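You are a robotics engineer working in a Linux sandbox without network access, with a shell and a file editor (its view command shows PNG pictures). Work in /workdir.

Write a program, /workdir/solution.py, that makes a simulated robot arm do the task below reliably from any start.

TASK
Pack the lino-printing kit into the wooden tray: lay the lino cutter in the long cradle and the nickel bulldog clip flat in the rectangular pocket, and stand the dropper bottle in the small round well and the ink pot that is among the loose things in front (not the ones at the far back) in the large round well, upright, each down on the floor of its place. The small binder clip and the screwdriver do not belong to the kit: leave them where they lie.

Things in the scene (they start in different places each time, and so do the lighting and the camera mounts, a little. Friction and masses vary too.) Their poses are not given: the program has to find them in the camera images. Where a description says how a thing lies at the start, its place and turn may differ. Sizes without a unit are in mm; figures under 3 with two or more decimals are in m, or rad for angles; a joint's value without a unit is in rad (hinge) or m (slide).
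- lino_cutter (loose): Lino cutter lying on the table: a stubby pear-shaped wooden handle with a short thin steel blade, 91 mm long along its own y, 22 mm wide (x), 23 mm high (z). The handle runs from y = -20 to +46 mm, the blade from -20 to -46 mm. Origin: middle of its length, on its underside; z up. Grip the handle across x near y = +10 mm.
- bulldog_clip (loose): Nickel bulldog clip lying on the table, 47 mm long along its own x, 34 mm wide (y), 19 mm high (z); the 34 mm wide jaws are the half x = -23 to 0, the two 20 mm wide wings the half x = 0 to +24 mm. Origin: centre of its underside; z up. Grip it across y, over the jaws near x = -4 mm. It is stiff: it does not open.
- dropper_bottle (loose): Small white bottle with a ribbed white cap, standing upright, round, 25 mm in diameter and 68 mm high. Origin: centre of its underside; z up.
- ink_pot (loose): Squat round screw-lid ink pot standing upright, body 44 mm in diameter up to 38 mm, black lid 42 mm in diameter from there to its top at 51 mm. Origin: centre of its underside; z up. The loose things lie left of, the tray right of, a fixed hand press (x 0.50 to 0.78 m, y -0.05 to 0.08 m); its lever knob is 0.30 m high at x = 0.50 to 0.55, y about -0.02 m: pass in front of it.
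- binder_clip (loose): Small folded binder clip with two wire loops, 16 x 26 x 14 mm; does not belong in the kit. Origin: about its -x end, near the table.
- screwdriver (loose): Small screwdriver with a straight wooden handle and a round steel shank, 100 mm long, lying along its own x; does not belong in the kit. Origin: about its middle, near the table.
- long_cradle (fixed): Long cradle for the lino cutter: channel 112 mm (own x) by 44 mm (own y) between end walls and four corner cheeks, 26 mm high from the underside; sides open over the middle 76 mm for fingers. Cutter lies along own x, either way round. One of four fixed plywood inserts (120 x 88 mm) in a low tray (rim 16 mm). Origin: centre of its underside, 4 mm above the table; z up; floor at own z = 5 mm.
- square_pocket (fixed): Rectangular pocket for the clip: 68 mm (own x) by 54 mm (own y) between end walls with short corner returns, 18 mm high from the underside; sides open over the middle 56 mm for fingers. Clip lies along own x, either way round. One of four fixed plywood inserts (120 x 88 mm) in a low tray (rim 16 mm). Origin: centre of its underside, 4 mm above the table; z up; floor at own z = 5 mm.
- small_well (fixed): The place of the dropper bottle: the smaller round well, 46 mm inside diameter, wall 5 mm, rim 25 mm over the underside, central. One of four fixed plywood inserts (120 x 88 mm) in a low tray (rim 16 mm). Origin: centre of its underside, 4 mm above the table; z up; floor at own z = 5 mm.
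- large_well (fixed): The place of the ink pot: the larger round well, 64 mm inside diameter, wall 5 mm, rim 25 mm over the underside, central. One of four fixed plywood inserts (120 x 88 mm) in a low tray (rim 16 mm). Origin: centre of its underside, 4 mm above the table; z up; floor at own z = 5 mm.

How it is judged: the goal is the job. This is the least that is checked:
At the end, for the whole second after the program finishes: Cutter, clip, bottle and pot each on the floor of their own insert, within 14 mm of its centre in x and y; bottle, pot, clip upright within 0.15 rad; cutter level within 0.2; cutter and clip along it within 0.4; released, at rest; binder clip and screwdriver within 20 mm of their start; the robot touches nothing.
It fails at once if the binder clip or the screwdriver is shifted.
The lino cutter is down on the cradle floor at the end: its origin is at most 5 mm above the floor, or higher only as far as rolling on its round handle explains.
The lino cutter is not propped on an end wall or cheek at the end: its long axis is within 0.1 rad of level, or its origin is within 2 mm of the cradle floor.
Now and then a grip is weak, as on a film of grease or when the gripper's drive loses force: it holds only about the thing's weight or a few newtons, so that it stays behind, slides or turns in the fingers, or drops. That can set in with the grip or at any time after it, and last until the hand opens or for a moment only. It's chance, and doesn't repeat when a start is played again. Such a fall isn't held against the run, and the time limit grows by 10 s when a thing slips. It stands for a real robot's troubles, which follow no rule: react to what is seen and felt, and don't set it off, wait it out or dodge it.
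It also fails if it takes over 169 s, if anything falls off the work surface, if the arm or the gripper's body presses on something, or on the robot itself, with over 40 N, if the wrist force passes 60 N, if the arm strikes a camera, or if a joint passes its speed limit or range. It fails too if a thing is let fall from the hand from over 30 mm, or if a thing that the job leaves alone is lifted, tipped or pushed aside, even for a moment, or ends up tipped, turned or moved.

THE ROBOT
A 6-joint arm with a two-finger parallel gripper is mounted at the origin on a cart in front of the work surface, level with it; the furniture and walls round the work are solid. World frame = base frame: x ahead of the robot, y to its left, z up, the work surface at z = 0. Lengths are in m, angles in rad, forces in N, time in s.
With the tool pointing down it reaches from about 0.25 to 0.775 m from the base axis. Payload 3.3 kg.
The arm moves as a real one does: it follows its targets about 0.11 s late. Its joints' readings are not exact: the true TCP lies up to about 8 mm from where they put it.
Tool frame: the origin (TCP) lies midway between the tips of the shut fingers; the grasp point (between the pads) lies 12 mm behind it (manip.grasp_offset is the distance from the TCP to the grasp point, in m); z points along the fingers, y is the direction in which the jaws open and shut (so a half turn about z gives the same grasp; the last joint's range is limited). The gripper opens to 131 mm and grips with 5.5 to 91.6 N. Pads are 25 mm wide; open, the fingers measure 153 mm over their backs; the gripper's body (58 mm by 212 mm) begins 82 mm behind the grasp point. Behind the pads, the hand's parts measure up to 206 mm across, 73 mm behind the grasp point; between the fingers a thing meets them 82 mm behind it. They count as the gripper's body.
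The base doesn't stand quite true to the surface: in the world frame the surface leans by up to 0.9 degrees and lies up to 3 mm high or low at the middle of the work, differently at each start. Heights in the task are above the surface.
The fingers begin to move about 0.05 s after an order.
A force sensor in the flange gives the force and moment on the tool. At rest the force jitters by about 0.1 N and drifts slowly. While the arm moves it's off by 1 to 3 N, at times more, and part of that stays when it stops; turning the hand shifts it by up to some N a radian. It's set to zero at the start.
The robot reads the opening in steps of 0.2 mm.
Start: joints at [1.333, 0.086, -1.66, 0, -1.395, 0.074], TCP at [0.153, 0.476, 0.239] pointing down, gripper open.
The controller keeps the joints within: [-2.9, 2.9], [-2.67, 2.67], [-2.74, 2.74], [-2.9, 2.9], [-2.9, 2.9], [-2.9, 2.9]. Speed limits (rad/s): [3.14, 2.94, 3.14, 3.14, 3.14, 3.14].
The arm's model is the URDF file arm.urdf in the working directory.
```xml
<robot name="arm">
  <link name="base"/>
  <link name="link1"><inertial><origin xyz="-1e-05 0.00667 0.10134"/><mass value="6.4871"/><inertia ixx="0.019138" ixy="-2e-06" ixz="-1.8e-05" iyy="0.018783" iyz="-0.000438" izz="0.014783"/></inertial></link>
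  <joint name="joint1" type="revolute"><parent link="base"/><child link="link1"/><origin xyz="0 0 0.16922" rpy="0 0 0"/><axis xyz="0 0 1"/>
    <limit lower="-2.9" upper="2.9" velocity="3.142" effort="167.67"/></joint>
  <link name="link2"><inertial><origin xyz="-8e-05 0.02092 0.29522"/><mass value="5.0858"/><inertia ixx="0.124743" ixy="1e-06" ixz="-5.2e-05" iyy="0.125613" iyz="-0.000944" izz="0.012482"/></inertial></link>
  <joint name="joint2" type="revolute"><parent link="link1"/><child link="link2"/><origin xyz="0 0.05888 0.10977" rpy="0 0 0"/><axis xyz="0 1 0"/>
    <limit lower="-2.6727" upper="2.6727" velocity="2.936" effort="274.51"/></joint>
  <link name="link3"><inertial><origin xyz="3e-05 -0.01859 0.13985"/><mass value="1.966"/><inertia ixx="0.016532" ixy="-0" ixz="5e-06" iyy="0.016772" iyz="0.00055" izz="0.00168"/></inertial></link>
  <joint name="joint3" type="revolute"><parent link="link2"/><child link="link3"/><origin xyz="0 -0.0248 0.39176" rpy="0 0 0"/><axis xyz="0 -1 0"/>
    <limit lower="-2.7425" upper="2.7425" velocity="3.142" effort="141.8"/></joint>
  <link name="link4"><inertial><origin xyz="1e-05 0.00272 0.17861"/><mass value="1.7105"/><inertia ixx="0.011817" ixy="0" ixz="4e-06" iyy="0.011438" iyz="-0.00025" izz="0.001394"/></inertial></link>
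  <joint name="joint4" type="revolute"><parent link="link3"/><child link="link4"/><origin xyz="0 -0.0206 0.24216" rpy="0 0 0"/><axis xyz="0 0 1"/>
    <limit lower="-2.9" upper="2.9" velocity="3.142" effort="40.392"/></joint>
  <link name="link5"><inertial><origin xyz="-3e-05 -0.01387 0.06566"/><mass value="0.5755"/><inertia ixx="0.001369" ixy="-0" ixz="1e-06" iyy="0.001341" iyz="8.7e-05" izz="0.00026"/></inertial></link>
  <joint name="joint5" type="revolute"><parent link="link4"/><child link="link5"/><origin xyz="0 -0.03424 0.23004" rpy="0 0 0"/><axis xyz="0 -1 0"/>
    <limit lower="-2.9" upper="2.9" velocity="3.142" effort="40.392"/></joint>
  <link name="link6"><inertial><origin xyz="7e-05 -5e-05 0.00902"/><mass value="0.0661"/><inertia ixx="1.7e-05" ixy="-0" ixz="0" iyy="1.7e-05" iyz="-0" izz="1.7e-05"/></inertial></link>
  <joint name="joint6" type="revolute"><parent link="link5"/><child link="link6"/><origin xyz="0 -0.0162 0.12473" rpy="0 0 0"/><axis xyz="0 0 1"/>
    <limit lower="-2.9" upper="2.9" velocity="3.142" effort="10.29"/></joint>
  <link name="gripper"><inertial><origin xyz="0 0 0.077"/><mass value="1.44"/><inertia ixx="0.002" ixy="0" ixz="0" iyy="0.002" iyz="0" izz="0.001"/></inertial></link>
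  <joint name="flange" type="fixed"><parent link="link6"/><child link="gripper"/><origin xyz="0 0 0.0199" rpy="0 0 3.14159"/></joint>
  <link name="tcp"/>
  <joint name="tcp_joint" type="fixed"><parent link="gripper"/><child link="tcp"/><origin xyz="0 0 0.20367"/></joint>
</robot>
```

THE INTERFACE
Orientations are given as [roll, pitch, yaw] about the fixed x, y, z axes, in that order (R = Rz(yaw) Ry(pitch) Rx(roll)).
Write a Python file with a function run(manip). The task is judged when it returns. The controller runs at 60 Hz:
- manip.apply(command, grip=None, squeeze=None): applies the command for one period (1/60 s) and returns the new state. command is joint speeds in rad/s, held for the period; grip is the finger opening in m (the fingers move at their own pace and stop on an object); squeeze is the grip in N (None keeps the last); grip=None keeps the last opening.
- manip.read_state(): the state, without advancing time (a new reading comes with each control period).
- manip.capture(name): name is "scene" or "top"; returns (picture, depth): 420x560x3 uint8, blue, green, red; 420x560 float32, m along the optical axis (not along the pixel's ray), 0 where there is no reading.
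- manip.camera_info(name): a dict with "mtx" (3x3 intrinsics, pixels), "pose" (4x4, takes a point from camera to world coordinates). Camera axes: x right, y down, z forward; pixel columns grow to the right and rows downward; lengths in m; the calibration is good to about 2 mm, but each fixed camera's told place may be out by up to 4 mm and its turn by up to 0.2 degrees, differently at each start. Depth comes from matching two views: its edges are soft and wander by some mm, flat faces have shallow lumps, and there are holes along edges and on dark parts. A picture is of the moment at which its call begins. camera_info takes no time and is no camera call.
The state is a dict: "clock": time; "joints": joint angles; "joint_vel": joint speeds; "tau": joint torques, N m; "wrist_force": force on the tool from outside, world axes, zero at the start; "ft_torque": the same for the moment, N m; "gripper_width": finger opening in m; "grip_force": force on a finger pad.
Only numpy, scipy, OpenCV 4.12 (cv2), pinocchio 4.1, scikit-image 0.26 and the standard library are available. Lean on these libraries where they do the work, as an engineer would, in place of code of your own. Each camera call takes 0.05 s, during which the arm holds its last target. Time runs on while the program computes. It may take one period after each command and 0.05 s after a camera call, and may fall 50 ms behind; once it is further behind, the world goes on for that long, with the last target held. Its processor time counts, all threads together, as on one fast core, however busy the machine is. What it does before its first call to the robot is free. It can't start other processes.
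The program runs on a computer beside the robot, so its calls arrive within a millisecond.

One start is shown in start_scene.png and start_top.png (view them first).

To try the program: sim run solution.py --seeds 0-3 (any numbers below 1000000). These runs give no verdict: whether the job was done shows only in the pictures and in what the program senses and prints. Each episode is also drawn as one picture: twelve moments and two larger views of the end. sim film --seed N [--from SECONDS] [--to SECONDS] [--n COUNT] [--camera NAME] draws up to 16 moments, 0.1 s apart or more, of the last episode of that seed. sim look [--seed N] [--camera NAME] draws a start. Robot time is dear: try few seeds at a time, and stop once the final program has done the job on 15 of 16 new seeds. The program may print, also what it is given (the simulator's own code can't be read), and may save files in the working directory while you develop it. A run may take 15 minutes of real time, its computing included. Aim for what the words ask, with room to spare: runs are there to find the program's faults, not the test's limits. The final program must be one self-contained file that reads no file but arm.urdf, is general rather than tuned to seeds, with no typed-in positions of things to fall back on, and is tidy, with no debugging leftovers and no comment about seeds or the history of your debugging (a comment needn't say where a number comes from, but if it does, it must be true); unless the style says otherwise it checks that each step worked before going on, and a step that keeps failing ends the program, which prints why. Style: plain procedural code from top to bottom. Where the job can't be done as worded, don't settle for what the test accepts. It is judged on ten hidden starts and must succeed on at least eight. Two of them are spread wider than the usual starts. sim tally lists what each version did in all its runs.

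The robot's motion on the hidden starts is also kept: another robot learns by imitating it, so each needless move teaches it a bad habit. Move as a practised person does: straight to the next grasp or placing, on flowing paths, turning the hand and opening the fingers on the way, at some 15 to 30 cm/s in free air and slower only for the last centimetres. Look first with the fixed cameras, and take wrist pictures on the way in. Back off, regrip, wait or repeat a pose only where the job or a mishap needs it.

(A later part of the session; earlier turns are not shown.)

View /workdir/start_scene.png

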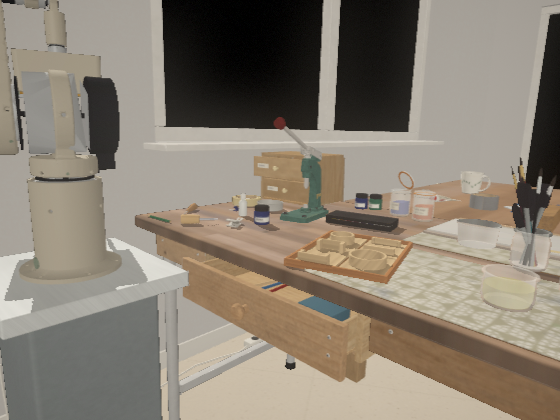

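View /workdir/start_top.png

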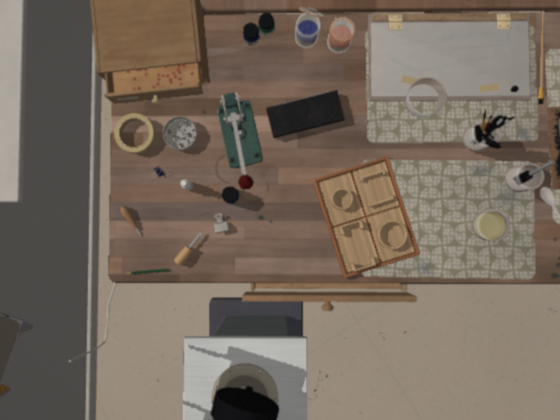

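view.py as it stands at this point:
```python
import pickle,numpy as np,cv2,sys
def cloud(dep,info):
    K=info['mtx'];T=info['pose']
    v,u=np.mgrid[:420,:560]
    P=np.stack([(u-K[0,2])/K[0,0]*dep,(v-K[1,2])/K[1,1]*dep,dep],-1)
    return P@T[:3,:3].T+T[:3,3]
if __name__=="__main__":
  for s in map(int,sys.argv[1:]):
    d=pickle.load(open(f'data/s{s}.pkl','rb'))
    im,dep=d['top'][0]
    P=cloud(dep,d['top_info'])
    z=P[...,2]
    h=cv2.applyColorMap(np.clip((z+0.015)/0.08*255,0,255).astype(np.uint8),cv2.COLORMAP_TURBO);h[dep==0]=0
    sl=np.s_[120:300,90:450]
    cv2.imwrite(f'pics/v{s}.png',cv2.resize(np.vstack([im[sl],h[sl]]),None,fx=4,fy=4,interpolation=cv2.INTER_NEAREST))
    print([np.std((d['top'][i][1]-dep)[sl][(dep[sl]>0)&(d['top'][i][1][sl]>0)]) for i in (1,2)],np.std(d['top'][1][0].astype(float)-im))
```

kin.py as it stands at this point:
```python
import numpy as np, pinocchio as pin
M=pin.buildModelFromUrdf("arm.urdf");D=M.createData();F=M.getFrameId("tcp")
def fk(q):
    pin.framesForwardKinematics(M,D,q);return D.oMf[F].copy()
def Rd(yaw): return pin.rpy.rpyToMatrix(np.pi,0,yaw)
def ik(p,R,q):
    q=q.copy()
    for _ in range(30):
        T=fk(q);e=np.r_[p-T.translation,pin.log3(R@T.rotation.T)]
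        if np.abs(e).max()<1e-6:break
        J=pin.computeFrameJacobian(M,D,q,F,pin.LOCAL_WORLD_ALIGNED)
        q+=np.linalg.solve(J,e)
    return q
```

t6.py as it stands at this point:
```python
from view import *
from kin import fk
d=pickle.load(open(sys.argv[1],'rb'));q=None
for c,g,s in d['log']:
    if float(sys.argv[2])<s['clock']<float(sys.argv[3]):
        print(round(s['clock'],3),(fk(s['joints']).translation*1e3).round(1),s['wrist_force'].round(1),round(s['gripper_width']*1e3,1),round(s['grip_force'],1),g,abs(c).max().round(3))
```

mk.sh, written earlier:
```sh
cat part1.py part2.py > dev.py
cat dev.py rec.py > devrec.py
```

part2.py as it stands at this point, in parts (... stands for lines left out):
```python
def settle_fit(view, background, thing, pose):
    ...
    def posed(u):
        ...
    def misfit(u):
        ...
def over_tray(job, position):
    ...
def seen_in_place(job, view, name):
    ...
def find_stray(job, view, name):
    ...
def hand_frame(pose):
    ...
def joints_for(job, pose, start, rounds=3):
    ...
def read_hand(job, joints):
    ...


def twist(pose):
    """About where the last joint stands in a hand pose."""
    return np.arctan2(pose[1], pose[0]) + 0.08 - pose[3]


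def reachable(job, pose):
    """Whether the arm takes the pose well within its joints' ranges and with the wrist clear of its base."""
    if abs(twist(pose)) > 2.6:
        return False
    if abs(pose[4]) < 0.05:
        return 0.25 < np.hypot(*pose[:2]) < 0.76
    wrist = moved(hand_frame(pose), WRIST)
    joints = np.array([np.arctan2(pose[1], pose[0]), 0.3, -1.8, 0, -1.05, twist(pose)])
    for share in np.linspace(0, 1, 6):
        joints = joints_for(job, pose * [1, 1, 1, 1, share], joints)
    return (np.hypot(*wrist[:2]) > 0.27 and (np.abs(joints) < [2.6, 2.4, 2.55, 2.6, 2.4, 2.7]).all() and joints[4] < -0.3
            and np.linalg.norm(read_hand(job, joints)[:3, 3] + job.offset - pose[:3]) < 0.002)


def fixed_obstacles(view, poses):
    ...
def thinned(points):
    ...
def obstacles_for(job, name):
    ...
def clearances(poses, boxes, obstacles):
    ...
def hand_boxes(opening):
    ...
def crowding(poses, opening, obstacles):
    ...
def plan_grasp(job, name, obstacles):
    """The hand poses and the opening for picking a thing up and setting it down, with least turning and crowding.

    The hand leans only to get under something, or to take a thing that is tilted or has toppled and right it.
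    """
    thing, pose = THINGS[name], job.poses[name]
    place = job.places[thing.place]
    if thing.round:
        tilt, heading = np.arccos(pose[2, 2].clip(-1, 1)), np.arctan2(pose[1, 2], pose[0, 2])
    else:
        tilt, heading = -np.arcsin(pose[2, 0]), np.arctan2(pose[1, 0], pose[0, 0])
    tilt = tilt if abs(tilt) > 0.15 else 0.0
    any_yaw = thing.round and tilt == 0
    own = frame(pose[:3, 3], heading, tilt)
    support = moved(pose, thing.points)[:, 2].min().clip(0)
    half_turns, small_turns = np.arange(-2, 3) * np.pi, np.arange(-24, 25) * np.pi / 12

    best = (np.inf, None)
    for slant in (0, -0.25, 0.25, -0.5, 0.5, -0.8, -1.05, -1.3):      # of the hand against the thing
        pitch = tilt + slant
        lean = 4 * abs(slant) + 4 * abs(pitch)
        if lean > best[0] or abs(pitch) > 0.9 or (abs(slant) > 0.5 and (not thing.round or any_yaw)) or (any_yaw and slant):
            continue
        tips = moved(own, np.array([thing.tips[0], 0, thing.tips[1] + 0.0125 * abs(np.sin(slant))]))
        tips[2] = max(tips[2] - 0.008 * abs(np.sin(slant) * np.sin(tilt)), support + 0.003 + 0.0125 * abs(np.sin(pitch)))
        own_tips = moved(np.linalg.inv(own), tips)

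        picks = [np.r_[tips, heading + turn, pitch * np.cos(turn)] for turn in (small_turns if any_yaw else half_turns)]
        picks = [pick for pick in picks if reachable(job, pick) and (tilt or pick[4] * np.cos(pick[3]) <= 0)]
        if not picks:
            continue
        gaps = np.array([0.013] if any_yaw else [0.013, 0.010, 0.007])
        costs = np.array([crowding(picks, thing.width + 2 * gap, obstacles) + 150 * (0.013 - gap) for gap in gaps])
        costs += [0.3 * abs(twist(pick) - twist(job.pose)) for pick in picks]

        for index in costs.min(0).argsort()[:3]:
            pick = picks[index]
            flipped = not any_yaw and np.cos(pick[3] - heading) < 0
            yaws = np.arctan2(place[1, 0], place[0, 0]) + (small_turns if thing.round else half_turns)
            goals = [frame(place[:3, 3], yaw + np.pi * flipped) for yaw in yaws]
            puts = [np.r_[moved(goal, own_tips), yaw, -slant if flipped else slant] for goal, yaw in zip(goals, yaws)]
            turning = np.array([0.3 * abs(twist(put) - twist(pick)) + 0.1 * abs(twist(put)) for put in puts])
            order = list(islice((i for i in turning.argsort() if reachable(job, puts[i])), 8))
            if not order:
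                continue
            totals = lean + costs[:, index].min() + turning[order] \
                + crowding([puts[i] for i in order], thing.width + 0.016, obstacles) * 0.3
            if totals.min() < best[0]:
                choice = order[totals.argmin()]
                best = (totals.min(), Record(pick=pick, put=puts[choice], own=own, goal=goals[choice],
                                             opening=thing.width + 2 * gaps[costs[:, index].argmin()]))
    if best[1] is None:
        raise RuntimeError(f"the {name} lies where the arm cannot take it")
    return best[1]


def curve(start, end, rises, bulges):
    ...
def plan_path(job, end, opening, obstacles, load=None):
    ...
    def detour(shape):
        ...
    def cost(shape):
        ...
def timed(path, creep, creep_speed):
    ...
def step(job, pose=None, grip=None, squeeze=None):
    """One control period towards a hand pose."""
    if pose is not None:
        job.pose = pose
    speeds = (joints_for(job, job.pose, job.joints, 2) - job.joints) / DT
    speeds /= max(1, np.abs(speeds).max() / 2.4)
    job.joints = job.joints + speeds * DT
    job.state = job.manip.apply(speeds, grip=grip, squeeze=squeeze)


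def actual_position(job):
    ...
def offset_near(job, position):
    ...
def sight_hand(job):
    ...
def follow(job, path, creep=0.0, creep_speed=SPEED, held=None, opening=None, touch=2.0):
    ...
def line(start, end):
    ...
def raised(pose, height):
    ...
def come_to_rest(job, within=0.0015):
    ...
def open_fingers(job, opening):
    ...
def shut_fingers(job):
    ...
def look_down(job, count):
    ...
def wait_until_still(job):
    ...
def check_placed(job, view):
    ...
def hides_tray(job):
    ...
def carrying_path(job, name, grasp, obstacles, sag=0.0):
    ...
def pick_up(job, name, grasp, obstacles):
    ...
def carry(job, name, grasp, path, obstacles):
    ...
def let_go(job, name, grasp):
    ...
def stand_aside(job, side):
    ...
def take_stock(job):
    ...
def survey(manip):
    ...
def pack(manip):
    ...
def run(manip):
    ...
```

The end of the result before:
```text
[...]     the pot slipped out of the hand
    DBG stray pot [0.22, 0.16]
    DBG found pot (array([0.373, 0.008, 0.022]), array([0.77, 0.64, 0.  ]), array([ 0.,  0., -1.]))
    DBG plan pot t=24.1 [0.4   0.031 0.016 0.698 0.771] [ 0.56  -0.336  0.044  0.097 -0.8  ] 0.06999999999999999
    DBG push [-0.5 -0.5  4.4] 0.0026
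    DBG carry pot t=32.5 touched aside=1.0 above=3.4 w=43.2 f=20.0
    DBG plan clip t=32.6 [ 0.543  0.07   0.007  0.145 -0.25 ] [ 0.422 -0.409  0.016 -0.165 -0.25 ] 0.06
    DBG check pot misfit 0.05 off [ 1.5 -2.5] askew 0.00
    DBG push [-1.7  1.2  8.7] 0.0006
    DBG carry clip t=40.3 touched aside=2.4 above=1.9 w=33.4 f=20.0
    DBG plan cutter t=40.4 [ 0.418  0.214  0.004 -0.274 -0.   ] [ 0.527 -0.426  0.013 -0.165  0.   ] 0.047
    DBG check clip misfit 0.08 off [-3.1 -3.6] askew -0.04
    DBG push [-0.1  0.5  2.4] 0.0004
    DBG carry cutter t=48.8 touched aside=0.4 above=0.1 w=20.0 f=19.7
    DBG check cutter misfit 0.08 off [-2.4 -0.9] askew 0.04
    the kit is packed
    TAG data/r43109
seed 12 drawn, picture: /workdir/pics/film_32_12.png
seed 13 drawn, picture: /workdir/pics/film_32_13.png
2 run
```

```bash
cd /workdir; sim film --seed 13 --from 20 --to 33 --n 16; cat > t13.py <<'E'
from view import *
d=pickle.load(open(sys.argv[1],'rb'))
c=np.array([l[0] for l in d['log']]);t=np.array([l[2]['clock'] for l in d['log']]);v=np.array([l[2]['joint_vel'] for l in d['log']]);q=np.array([l[2]['joints'] for l in d['log']])
i=abs(v).max(1).argmax();print(t[i],v[i].round(2),q[i].round(2));print(q.min(0).round(2),q.max(0).round(2))
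for k in range(max(i-60,0),i+60,8):print(round(t[k],2),c[k].round(2),q[k].round(2))
E
python t13.py data/r38760.pkl
```

```text
picture: /workdir/pics/part_0_13.png
17.575 [ 0.06 -0.24  0.13  1.8  -0.45 -2.38] [-0.23 -0.15 -2.37 -0.37 -0.38  0.55]
[-0.74 -0.26 -2.38 -1.9  -1.51 -1.34] [ 1.34  0.53 -1.66  0.54 -0.33  2.3 ]
16.58 [ 0.28 -0.36 -0.2   0.6  -0.15 -0.46] [-0.47  0.28 -2.16 -1.63 -0.38  2.04]
16.71 [ 0.36 -0.49 -0.43  0.47 -0.04 -0.37] [-0.44  0.23 -2.18 -1.55 -0.39  1.97]
16.84 [ 0.31 -0.51 -0.44  0.61  0.18 -0.74] [-0.4   0.17 -2.23 -1.48 -0.4   1.91]
16.98 [ 0.26 -0.56 -0.38  1.23  0.3  -1.56] [-0.35  0.1  -2.29 -1.4  -0.39  1.82]
17.11 [ 0.25 -0.48 -0.2   1.94  0.17 -2.34] [-0.32  0.03 -2.34 -1.26 -0.35  1.63]
17.24 [ 0.18 -0.34 -0.02  2.01 -0.07 -2.4 ] [-0.28 -0.04 -2.37 -1.02 -0.33  1.35]
17.38 [ 0.11 -0.28  0.08  1.93 -0.27 -2.4 ] [-0.26 -0.09 -2.38 -0.76 -0.33  1.03]
17.51 [ 0.05 -0.23  0.15  1.77 -0.5  -2.4 ] [-0.24 -0.13 -2.38 -0.5  -0.36  0.71]
17.64 [ 0.03 -0.12  0.14  1.   -0.53 -1.58] [-0.23 -0.16 -2.36 -0.26 -0.42  0.4 ]
17.77 [ 0.07 -0.06  0.14  0.63 -0.54 -1.19] [-0.23 -0.18 -2.34 -0.09 -0.49  0.16]
17.91 [ 0.13 -0.01  0.14  0.36 -0.53 -0.9 ] [-0.22 -0.19 -2.32  0.   -0.56 -0.02]
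18.04 [ 0.21  0.03  0.14  0.18 -0.5  -0.68] [-0.2  -0.19 -2.3   0.06 -0.63 -0.15]
18.18 [ 0.29  0.06  0.13  0.05 -0.46 -0.51] [-0.18 -0.19 -2.29  0.09 -0.7  -0.24]
18.31 [ 0.38  0.08  0.13 -0.04 -0.42 -0.37] [-0.14 -0.19 -2.27  0.1  -0.76 -0.32]
18.44 [ 0.48  0.11  0.13 -0.11 -0.38 -0.24] [-0.09 -0.18 -2.25  0.1  -0.82 -0.37]
```

View /workdir/pics/part_0_13.png

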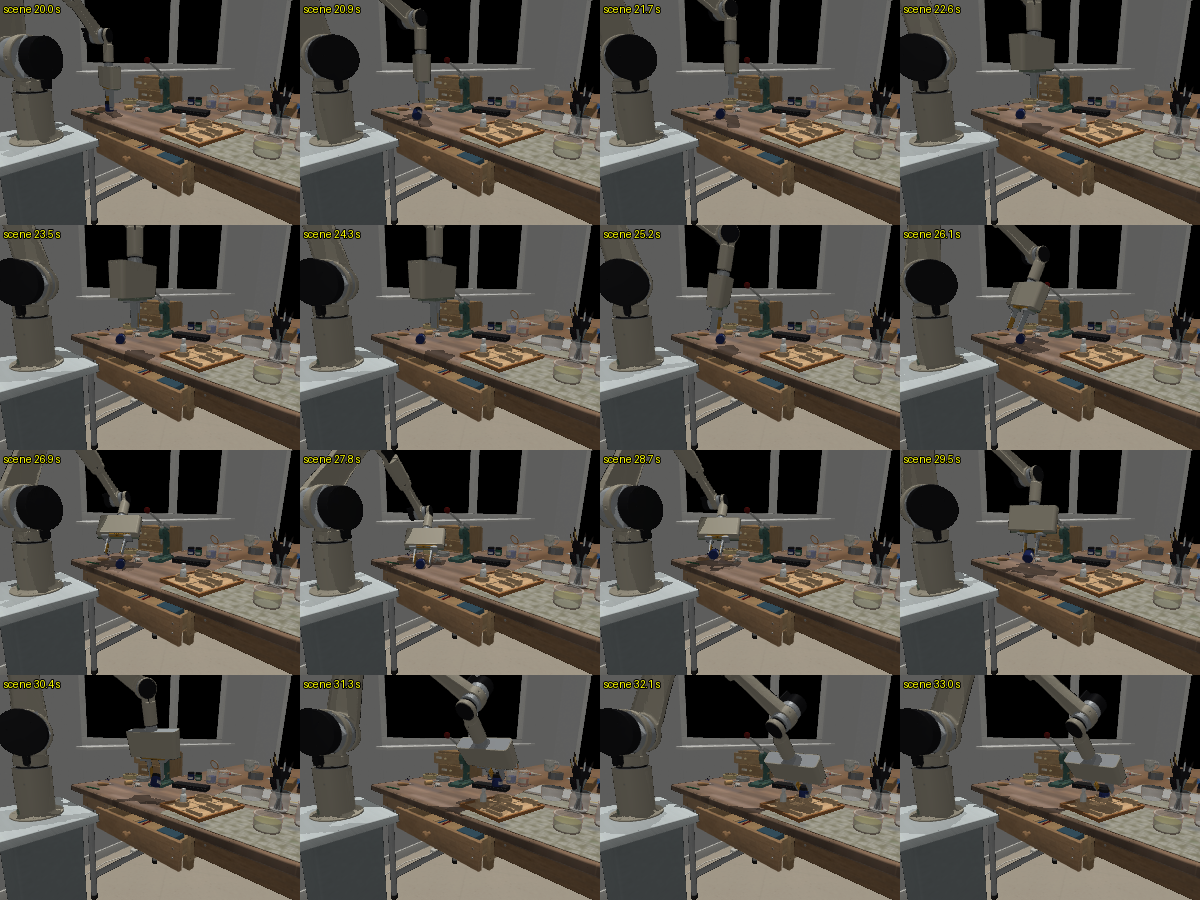

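```bash
cd /workdir; python - <<'E'
s=open('part2.py').read()
def sub(a,b):
    global s
    assert a in s,a
    s=s.replace(a,b)
sub("joints[4] < -0.3","joints[4] < -0.4")
sub("def reachable",'''def strain(start, end):
    """A cost for turning the hand between two poses and for ending with it pointing outwards, the wrist stretched."""
    outwards = hand_frame(end)[:2, 2] @ end[:2] / np.hypot(*end[:2])
    return 0.3 * abs(twist(end) - twist(start)) + 0.1 * abs(twist(end)) + 3 * max(outwards, 0) ** 2


def reachable''')
sub("[0.3 * abs(twist(pick) - twist(job.pose)) for pick in picks]","[strain(job.pose, pick) for pick in picks]")
sub("[0.3 * abs(twist(put) - twist(pick)) + 0.1 * abs(twist(put)) for put in puts]","[strain(pick, put) for put in puts]")
sub('''    """One control period towards a hand pose."""''','''    """One control period towards a hand pose, or more if a joint would have to go too fast."""''')
sub('''    speeds = (joints_for(job, job.pose, job.joints, 2) - job.joints) / DT
    speeds /= max(1, np.abs(speeds).max() / 2.4)
    job.joints = job.joints + speeds * DT
    job.state = job.manip.apply(speeds, grip=grip, squeeze=squeeze)
''','''    change = joints_for(job, job.pose, job.joints, 2) - job.joints
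    job.joints = job.joints + change
    periods = 1 + int(np.abs(change).max() / (2.5 * DT))
    for _ in range(periods):
        job.state = job.manip.apply(change / (periods * DT), grip=grip, squeeze=squeeze)
''')
open('part2.py','w').write(s)
E
sh mk.sh; (cat devrec.py inj.py; echo "WIDTHS=[.0242,.0434,.0334,.0205];SPAN=(.68,.9)") > devinj.py; sim run devinj.py --seeds 14-17 > out.txt; grep -v -E "DBG (sight|path|grip)|printed" out.txt
```

```text
seed 14: ran (66.01 s, 0.84 s of it while the program computed)
  peaks (forces smoothed over 0.04 s; joint_speed as a share of its limit): {'wrist_N': 54.06, 'joint_speed': 0.59}
    DBG plan bottle t=0.6 [0.426 0.097 0.026 0.262 0.   ] [ 0.51  -0.344  0.035 -0.794  0.   ] 0.051000000000000004
    INJECT [ 0.495 -0.339  0.09  -0.794  0.   ] 5.9
    DBG carry bottle t=6.3 slipped aside=1.5 above=22.2 w=17.0 f=7.6
    the bottle has slid in the fingers or met something
    DBG push [  1.1  -0.3 -16.2] 0.1728
    DBG carry bottle t=6.9 touched aside=3.9 above=28.2 w=16.0 f=19.9
    DBG plan pot t=7.1 [0.489 0.3   0.026 0.524 0.   ] [ 0.533 -0.434  0.035 -0.794  0.   ] 0.06999999999999999
    DBG check bottle misfit 0.06 off [ 5.2 -0.3] askew 0.00
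    INJECT [ 0.429 -0.373  0.099 -0.751  0.   ] 14.3
    DBG carry pot t=14.7 slipped aside=36.8 above=51.5 w=36.5 f=0.0
    the pot slipped out of the hand
    DBG stray pot [0.33, 0.11]
    DBG settle -0.0
    DBG found pot (array([ 0.417, -0.405,  0.027]), array([-0.78, -0.61,  0.14]), array([-0.11, -0.08, -0.99]))
    DBG plan pot t=19.0 [ 0.388 -0.427  0.025  0.659 -0.384] [ 0.527 -0.438  0.045  0.515  1.05 ] 0.06999999999999999
    DBG push [ -1.   -0.9 -19.1] 0.2468
    DBG carry pot t=22.2 touched aside=145.6 above=-20.3 w=44.9 f=17.8
    the pot has slid in the fingers or met something
    DBG push [  5.8  -6.6 -14. ] 0.3073
    DBG carry pot t=22.4 touched aside=146.9 above=-20.3 w=43.3 f=20.2
    the pot has slid in the fingers or met something
    DBG push [  3.4  -0.8 -16.8] 0.3021
    DBG carry pot t=22.6 touched aside=147.2 above=-19.9 w=43.3 f=19.9
    the pot has slid in the fingers or met something
    DBG push [1.7 0.5 5.7] 0.0023
    DBG carry pot t=27.3 touched aside=0.2 above=3.7 w=43.3 f=20.1
    DBG plan clip t=27.4 [0.532 0.22  0.004 1.125 0.   ] [ 0.408 -0.467  0.013  0.254  0.   ] 0.06
    DBG check pot misfit 0.04 off [ 1.4 -2.4] askew 0.00
    INJECT [ 0.329 -0.331  0.076  0.328  0.   ] 34.6
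    DBG carry clip t=35.0 slipped aside=64.7 above=62.8 w=26.4 f=0.0
    the clip slipped out of the hand
    DBG stray clip [0.04]
    DBG found clip (array([ 0.331, -0.326,  0.   ]), array([0., 0., 1.]), array([ 0.38, -0.92,  0.  ]))
    DBG plan clip t=38.6 [ 0.329 -0.322  0.007 -1.18  -0.25 ] [ 0.418 -0.464  0.016 -2.888 -0.25 ] 0.06
    DBG push [  7.  -12.1 -16.1] 0.2748
    DBG carry clip t=42.2 touched aside=169.6 above=-9.6 w=33.9 f=18.8
    the clip has slid in the fingers or met something
    DBG push [ 4.3 12.4 13.8] 0.3271
    DBG carry clip t=42.4 touched aside=169.8 above=-9.0 w=33.6 f=20.2
    the clip has slid in the fingers or met something
    DBG carry clip t=46.1 done aside=0.0 above=-3.0 w=33.6 f=20.0
    DBG plan cutter t=46.2 [ 0.349  0.319  0.004 -1.194 -0.   ] [ 0.401 -0.372  0.013 -2.888  0.   ] 0.047
    DBG check clip misfit 0.07 off [-2.6 -0.5] askew -0.06
    INJECT [ 0.395 -0.287  0.077 -2.841  0.   ] 53.4
    DBG carry cutter t=53.8 slipped aside=6.0 above=54.3 w=13.6 f=0.0
    the cutter slipped out of the hand
    DBG stray cutter [0.1]
    DBG found cutter (array([ 0.333, -0.261,  0.   ]), array([0., 0., 1.]), array([-0.99,  0.12,  0.  ]))
    DBG plan cutter t=57.2 [ 0.321 -0.26   0.004 -0.116 -0.   ] [ 0.378 -0.378  0.013  0.254  0.   ] 0.047
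    DBG push [-0.8  0.4  5.1] 0.0006
    DBG carry cutter t=62.4 touched aside=0.5 above=0.5 w=20.8 f=20.0
    DBG check cutter misfit 0.09 off [ 0.3 -0.1] askew 0.02
    the kit is packed
    TAG data/r38625
seed 15: stopped at 37.14 s: the arm or the gripper's body pressed on something with over 40 N (arm wrist1 on eyelet_press_c2) (37.14 s, 0.34 s of it while the program computed)
  peaks (forces smoothed over 0.04 s; joint_speed as a share of its limit): {'wrist_N': 21.07, 'joint_speed': 0.42}
    DBG plan bottle t=0.4 [0.381 0.259 0.026 0.524 0.   ] [ 0.42  -0.355  0.035 -0.842  0.   ] 0.051000000000000004
    INJECT [ 0.414 -0.268  0.099 -0.793  0.   ] 5.4
    DBG carry bottle t=5.8 slipped aside=10.3 above=57.0 w=13.6 f=0.0
    the bottle slipped out of the hand
    DBG stray bottle [0.41, 0.03]
    DBG found bottle (array([ 0.435, -0.27 ,  0.012]), array([0.94, 0.34, 0.  ]), array([ 0.,  0., -1.]))
    DBG plan bottle t=8.7 [ 0.468 -0.259  0.012  0.349  0.771] [ 0.42  -0.354  0.044  1.252 -0.8  ] 0.051000000000000004
    DBG push [-0.2 -0.4  4.1] 0.0046
    DBG carry bottle t=16.0 touched aside=0.4 above=4.9 w=23.0 f=20.4
    DBG plan pot t=16.2 [ 0.449  0.236  0.026  2.618 -0.   ] [ 0.509 -0.482  0.035  1.776  0.   ] 0.06999999999999999
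    DBG check bottle misfit 0.07 off [-2.5 -5.3] askew 0.00
    INJECT [ 0.483 -0.323  0.098  1.854  0.   ] 23.2
    DBG carry pot t=23.6 slipped aside=62.7 above=63.7 w=36.5 f=0.0
    the pot slipped out of the hand
    DBG stray pot [0.34, 0.25]
    DBG found pot (array([ 0.543, -0.261,  0.022]), array([-0.98,  0.17, -0.  ]), array([-0.,  0.,  1.]))
    DBG plan pot t=27.6 [ 0.506 -0.255  0.014 -0.175 -0.271] [ 0.504 -0.488  0.047  0.99   1.3  ] 0.06999999999999999
    DBG push [0.1 0.1 3.3] 0.0005
    DBG carry pot t=35.7 touched aside=0.6 above=0.5 w=43.5 f=20.0
    DBG plan clip t=35.9 [0.473 0.155 0.004 2.368 0.   ] [ 0.386 -0.441  0.013 -0.319  0.   ] 0.06
seed 16: stopped at 12.93 s: the arm or the gripper's body pressed on something with over 40 N (arm wrist1 on eyelet_press_c2) (12.93 s, 0.53 s of it while the program computed)
  peaks (forces smoothed over 0.04 s; joint_speed as a share of its limit): {'wrist_N': 9.74, 'joint_speed': 0.4}
    DBG plan bottle t=0.5 [ 0.518  0.087  0.026 -0.524  0.   ] [ 0.527 -0.408  0.035 -1.153  0.   ] 0.051000000000000004
    INJECT [ 0.448 -0.349  0.099 -1.126  0.   ] 6.1
    DBG carry bottle t=6.5 slipped aside=25.5 above=53.3 w=13.6 f=0.0
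    the bottle slipped out of the hand
    DBG stray bottle [0.41, 0.03]
    DBG settle -0.09
    DBG found bottle (array([ 0.461, -0.327,  0.022]), array([ 0.42,  0.9 , -0.05]), array([-0.02, -0.05, -1.  ]))
    DBG plan bottle t=10.6 [ 0.477 -0.294  0.017 -2.008 -0.574] [ 0.528 -0.405  0.046 -1.939  1.05 ] 0.051000000000000004
seed 17: ran (59.22 s, 0.9 s of it while the program computed)
  peaks (forces smoothed over 0.04 s; joint_speed as a share of its limit): {'wrist_N': 38.99, 'joint_speed': 0.59}
    DBG plan bottle t=0.4 [0.579 0.177 0.026 0.262 0.   ] [ 0.561 -0.384  0.035 -0.616  0.   ] 0.051000000000000004
    DBG carry bottle t=3.9 weak aside=561.6 above=0.4 w=24.7 f=3.5
    the grip on the bottle is weak: taking hold again
    DBG carry bottle t=8.9 done aside=0.0 above=-3.0 w=24.2 f=20.0
    DBG plan pot t=9.0 [0.419 0.019 0.026 0.    0.   ] [ 0.438 -0.373  0.035 -0.878  0.   ] 0.06999999999999999
    DBG check bottle misfit 0.05 off [ 0.6 -4.1] askew 0.00
    INJECT [ 0.436 -0.335  0.099 -0.868  0.   ] 14.1
    DBG carry pot t=14.5 slipped aside=0.0 above=37.9 w=36.3 f=0.0
    the pot slipped out of the hand
    DBG check pot misfit 0.26 off [  0.6 -17.1] askew 0.00
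    DBG stray pot [0.26, 0.21]
    DBG settle 0.02
    DBG found pot (array([ 0.442, -0.359,  0.032]), array([-0.11, -0.97,  0.21]), array([0.02, 0.21, 0.98]))
    DBG plan pot t=18.6 [ 0.438 -0.393  0.033 -1.679  0.562] [ 0.436 -0.378  0.043 -1.925 -0.8  ] 0.06999999999999999
    DBG push [-0.5 -0.4  4.4] 0.0066
    DBG carry pot t=25.1 touched aside=0.5 above=7.3 w=43.3 f=20.1
    DBG plan clip t=25.3 [ 0.554  0.1    0.007 -0.614 -0.25 ] [ 0.565 -0.291  0.016 -0.092 -0.25 ] 0.06
    DBG check pot misfit 0.03 off [ 0.6 -8.4] askew 0.00
    INJECT [ 0.462 -0.208  0.079 -0.169 -0.25 ] 30.8
    DBG carry clip t=31.2 slipped aside=41.7 above=59.7 w=26.4 f=0.0
    the clip slipped out of the hand
    DBG stray clip [0.17]
    DBG found clip (array([ 0.476, -0.233,  0.   ]), array([0., 0., 1.]), array([ 0.97, -0.26,  0.  ]))
    DBG plan clip t=35.0 [ 0.471 -0.232  0.004 -0.265  0.   ] [ 0.565 -0.291  0.013 -0.092  0.   ] 0.06
    DBG push [-2.1  2.9 16.2] 0.0002
    DBG push [  2.6   7.8 -12.7] 0.2235
    DBG carry clip t=37.6 touched aside=110.9 above=-10.8 w=33.6 f=19.8
    the clip has slid in the fingers or met something
    DBG carry clip t=40.7 done aside=0.0 above=-3.0 w=33.6 f=19.8
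    DBG plan cutter t=40.8 [ 0.356  0.283  0.004  2.117 -0.   ] [ 0.435 -0.279  0.013 -0.092  0.   ] 0.047
    DBG check clip misfit 0.09 off [-1.8 -1.3] askew -0.15
    INJECT [ 0.385 -0.198  0.077  0.012  0.   ] 47.2
    DBG carry cutter t=47.6 slipped aside=14.9 above=55.0 w=13.6 f=0.0
    the cutter slipped out of the hand
    DBG stray cutter [0.21]
    DBG found cutter (array([ 0.423, -0.139,  0.   ]), array([0., 0., 1.]), array([-0.47,  0.88,  0.  ]))
    DBG plan cutter t=50.4 [ 0.418 -0.128  0.004 -1.08  -0.   ] [ 0.435 -0.279  0.013 -0.092  0.   ] 0.047
    DBG push [-1.   1.1  6.7] 0.0004
    DBG carry cutter t=55.7 touched aside=0.6 above=0.1 w=19.8 f=19.7
    DBG check cutter misfit 0.13 off [-1.4 -1.3] askew -0.00
    the kit is packed
    TAG data/r41287
seed 14 drawn, picture: /workdir/pics/film_36_14.png
seed 15 drawn, picture: /workdir/pics/film_36_15.png
seed 16 drawn, picture: /workdir/pics/film_36_16.png
seed 17 drawn, picture: /workdir/pics/film_36_17.png
4 run
```

```bash
cd /workdir; cat > t14.py <<'E'
from view import *
from kin import *
pts=[]
for tag in ('p41805','p43669'):
  d=pickle.load(open(f'data/{tag}.pkl','rb'))
  for i in range(7):
    s=pickle.load(open(f'data/{tag}_{i}.pkl','rb'));fk(s['state']['joints']);T=D.oMi[4]
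    for c in ('top','scene'):
        dep=s[c][0][1];ok=(dep>0)&(cv2.dilate(dep,np.ones((3,3)))-cv2.erode(dep,np.ones((3,3)))<.03)
        P=cloud(dep,d[c+'_info'])[ok];L=(P-T.translation)@T.rotation;pts.append(L[(abs(L[:,:2])<.14).all(1)&(L[:,2]>-.26)&(L[:,2]<.32)&(P[:,2]>.33)])
L=np.vstack(pts);a=np.zeros((620,1300,3),np.uint8)
for k,o in ((0,150),(1,460)): a[(o+L[:,k]*1000).astype(int),(L[:,2]*2000+560).astype(int)]=255
for o in (150,460):
    for y in (-100,-50,0,50,100): a[o+y,::4]=(0,0,255)
for z in (0,.1,.23): a[::4,int(z*2000+560)]=(0,255,0)
cv2.imwrite('pics/arm.png',a)
d=pickle.load(open('data/r38625.pkl','rb'));F=np.array([l[2]['wrist_force'] for l in d['log']]);print(d['log'][np.linalg.norm(F,axis=1).argmax()][2]['clock'])
E
python t14.py; python t6.py data/r38625.pkl 41.5 42.5 | awk 'NR%2'; python t6.py data/r38625.pkl 21.6 22.7 | awk 'NR%2'
```

View /workdir/pics/arm.png

```text
21.9417
41.517 [ 332.3 -322.8   17. ] [ 0.2  0.9 -0.6] 60.0 0.0 0.06 0.097
41.55 [ 332.4 -322.9   15.6] [0.2 0.8 0.1] 60.0 0.0 0.06 0.094
41.583 [ 332.4 -322.9   14.3] [0.1 0.7 0.3] 60.0 0.0 0.06 0.094
41.617 [ 332.4 -323.    13.1] [0.4 0.5 0.3] 60.0 0.0 0.06 0.094
41.65 [ 332.5 -323.    11.9] [ 0.5  0.5 -0.3] 60.0 0.0 0.06 0.047
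41.683 [ 332.4 -323.    10.8] [ 0.3  0.3 -0.2] 60.0 0.0 0.06 0.047
41.717 [ 332.4 -323.     9.8] [ 0.4  0.6 -0.5] 60.0 0.0 0.06 0.047
41.75 [ 332.3 -323.     8.9] [ 0.1  0.4 -0.6] 60.0 0.0 None 0.0
41.783 [ 332.2 -322.9    8.2] [0.1 0.7 0.3] 60.0 0.0 0.0 0.0
41.867 [ 332.1 -322.9    7.2] [ 0.1  0.9 -0.2] 54.9 0.2 0.0 0.0
41.9 [ 331.  -323.1    6.9] [-33.8 -18.9   6.5] 49.1 19.0 0.0 0.0
41.933 [ 328.6 -323.8    6.7] [-34.8 -21.8  10.7] 43.3 19.4 0.0 0.0
41.967 [ 326.7 -324.6    6.4] [-35.9 -19.5  14.4] 39.1 19.5 0.0 0.0
42.0 [ 325.7 -325.     6.3] [-36.  -17.6  18. ] 37.1 19.5 0.0 0.0
42.033 [ 325.4 -325.3    6.3] [-35.9 -15.9  18.4] 36.5 19.6 0.0 0.0
42.067 [ 325.2 -325.4    6.3] [-36.1 -14.9  19. ] 36.1 19.6 None 0.071
42.1 [ 325.1 -325.4    6.3] [-35.6 -16.   18.9] 35.8 19.5 None 0.071
42.133 [ 325.  -325.5    6.3] [-34.9 -17.9  18.3] 35.4 19.4 None 0.12
42.167 [ 324.8 -325.4    6.2] [-33.9 -20.7  17.6] 35.1 19.2 None 0.203
42.2 [ 324.4 -325.4    6.4] [-31.  -26.9   7.9] 34.4 18.8 None 0.265
42.233 [ 324.1 -325.3    6.8] [-21.8 -29.  -12.7] 33.9 18.8 None 1.89
42.267 [ 323.9 -325.1    7.4] [-16.4 -17.9 -14. ] 33.9 19.3 0.0 0.0
42.3 [ 323.5 -325.3    7.3] [-7.3 -6.2  1.1] 33.8 19.7 None 0.072
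42.333 [ 323.2 -325.8    6.7] [-5.8 -2.6  6.3] 33.6 19.9 None 0.072
42.367 [ 323.  -326.1    6.1] [-3.9  3.3 13.6] 33.6 20.1 None 0.121
42.4 [ 322.9 -326.2    6.1] [-2.8  5.1 14.2] 33.6 20.2 0.0 0.0
42.433 [ 322.8 -326.4    6.2] [-0.9  5.1  8.3] 33.6 20.1 0.0 0.0
42.467 [ 322.8 -326.5    6.1] [-0.7  5.9 11.4] 33.6 20.1 None 0.071
21.608 [ 391.7 -427.7   32.4] [ 0.5  1.2 -0.1] 70.1 0.0 0.06999999999999999 0.035
21.642 [ 391.7 -427.7   31.3] [0.2 0.9 0.3] 70.1 0.2 0.06999999999999999 0.028
21.675 [ 391.7 -427.7   30.2] [0.2 1.  0.8] 70.1 0.4 0.06999999999999999 0.028
21.708 [ 391.6 -427.6   29.3] [0.3 1.1 1.1] 70.1 0.5 0.06999999999999999 0.028
21.742 [ 391.6 -427.5   28.5] [0.3 1.4 0.7] 70.1 0.6 None 0.0
21.825 [ 391.3 -426.9   27.3] [-13.3  14.2  13.8] 67.4 9.3 0.0 0.0
21.858 [ 390.1 -424.9   26.9] [-25.4  19.1  20.8] 62.3 12.9 0.0 0.0
21.892 [ 388.5 -422.4   26.5] [-30.9  25.5  30.4] 56.1 19.5 0.0 0.0
21.925 [ 387.1 -420.4   26.2] [-31.1  27.2  36.3] 50.9 19.4 0.0 0.0
21.958 [ 386.5 -419.4   26. ] [-29.3  28.   37.4] 48.6 19.9 0.0 0.0
21.992 [ 386.4 -419.2   25.9] [-27.3  28.7  36.2] 48.0 20.1 0.0 0.0
22.025 [ 386.4 -419.2   25.9] [-27.3  28.9  36.5] 48.0 20.1 None 0.043
22.058 [ 386.4 -419.2   25.9] [-27.5  28.8  36.7] 48.0 20.1 None 0.043
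22.092 [ 386.4 -419.2   25.9] [-27.5  28.9  36.6] 48.0 20.1 None 0.072
22.125 [ 386.4 -419.1   25.9] [-27.7  28.3  35.4] 47.9 19.8 None 0.123
22.158 [ 386.2 -418.7   26. ] [-29.7  26.6  29.2] 47.0 19.0 None 0.161
22.192 [ 385.8 -418.3   26.2] [-27.5  28.5  13. ] 45.7 18.2 None 0.201
22.225 [ 385.2 -417.6   26.6] [-23.3  29.8  -1.4] 44.0 18.4 0.0 0.0
22.258 [ 384.8 -417.2   26.4] [-10.7  14.4  19.7] 43.5 20.3 0.0 0.0
22.292 [ 384.8 -417.1   26.1] [-13.6   9.9  37.8] 43.5 20.7 None 0.043
22.325 [ 384.8 -416.9   26.1] [-11.2   7.7  31.2] 43.5 20.4 None 0.043
22.358 [ 384.8 -416.8   26.2] [-7.1  6.7 22.1] 43.3 20.3 None 0.073
22.392 [ 384.7 -416.8   26.3] [-3.9  6.5 13.3] 43.3 20.2 None 0.443
22.425 [ 384.7 -416.8   26.3] [-2.3  6.1 11.7] 43.3 20.3 0.0 0.0
22.458 [ 384.7 -416.7   26.2] [-4.4  4.1 22. ] 43.3 20.5 None 0.043
22.492 [ 384.7 -416.7   26.1] [-5.3  3.3 24.5] 43.3 20.5 None 0.043
22.525 [ 384.7 -416.7   26.2] [-3.4  3.5 18.7] 43.3 20.4 None 0.074
22.558 [ 384.6 -416.7   26.3] [-0.8  3.3 11.3] 43.3 20.3 None 0.125
22.592 [ 384.6 -416.6   26.4] [0.6 3.3 1.6] 43.3 20.2 None 0.163
22.625 [ 384.5 -416.5   26.8] [ 0.5  2.8 -3.3] 43.3 19.9 None 0.957
22.658 [ 384.6 -416.6   27.5] [ 1.   2.3 -0.6] 43.3 19.9 0.0 0.0
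22.692 [ 384.5 -416.4   27.5] [ 1.7  1.2 -0.1] 43.3 20.0 None 0.043
```

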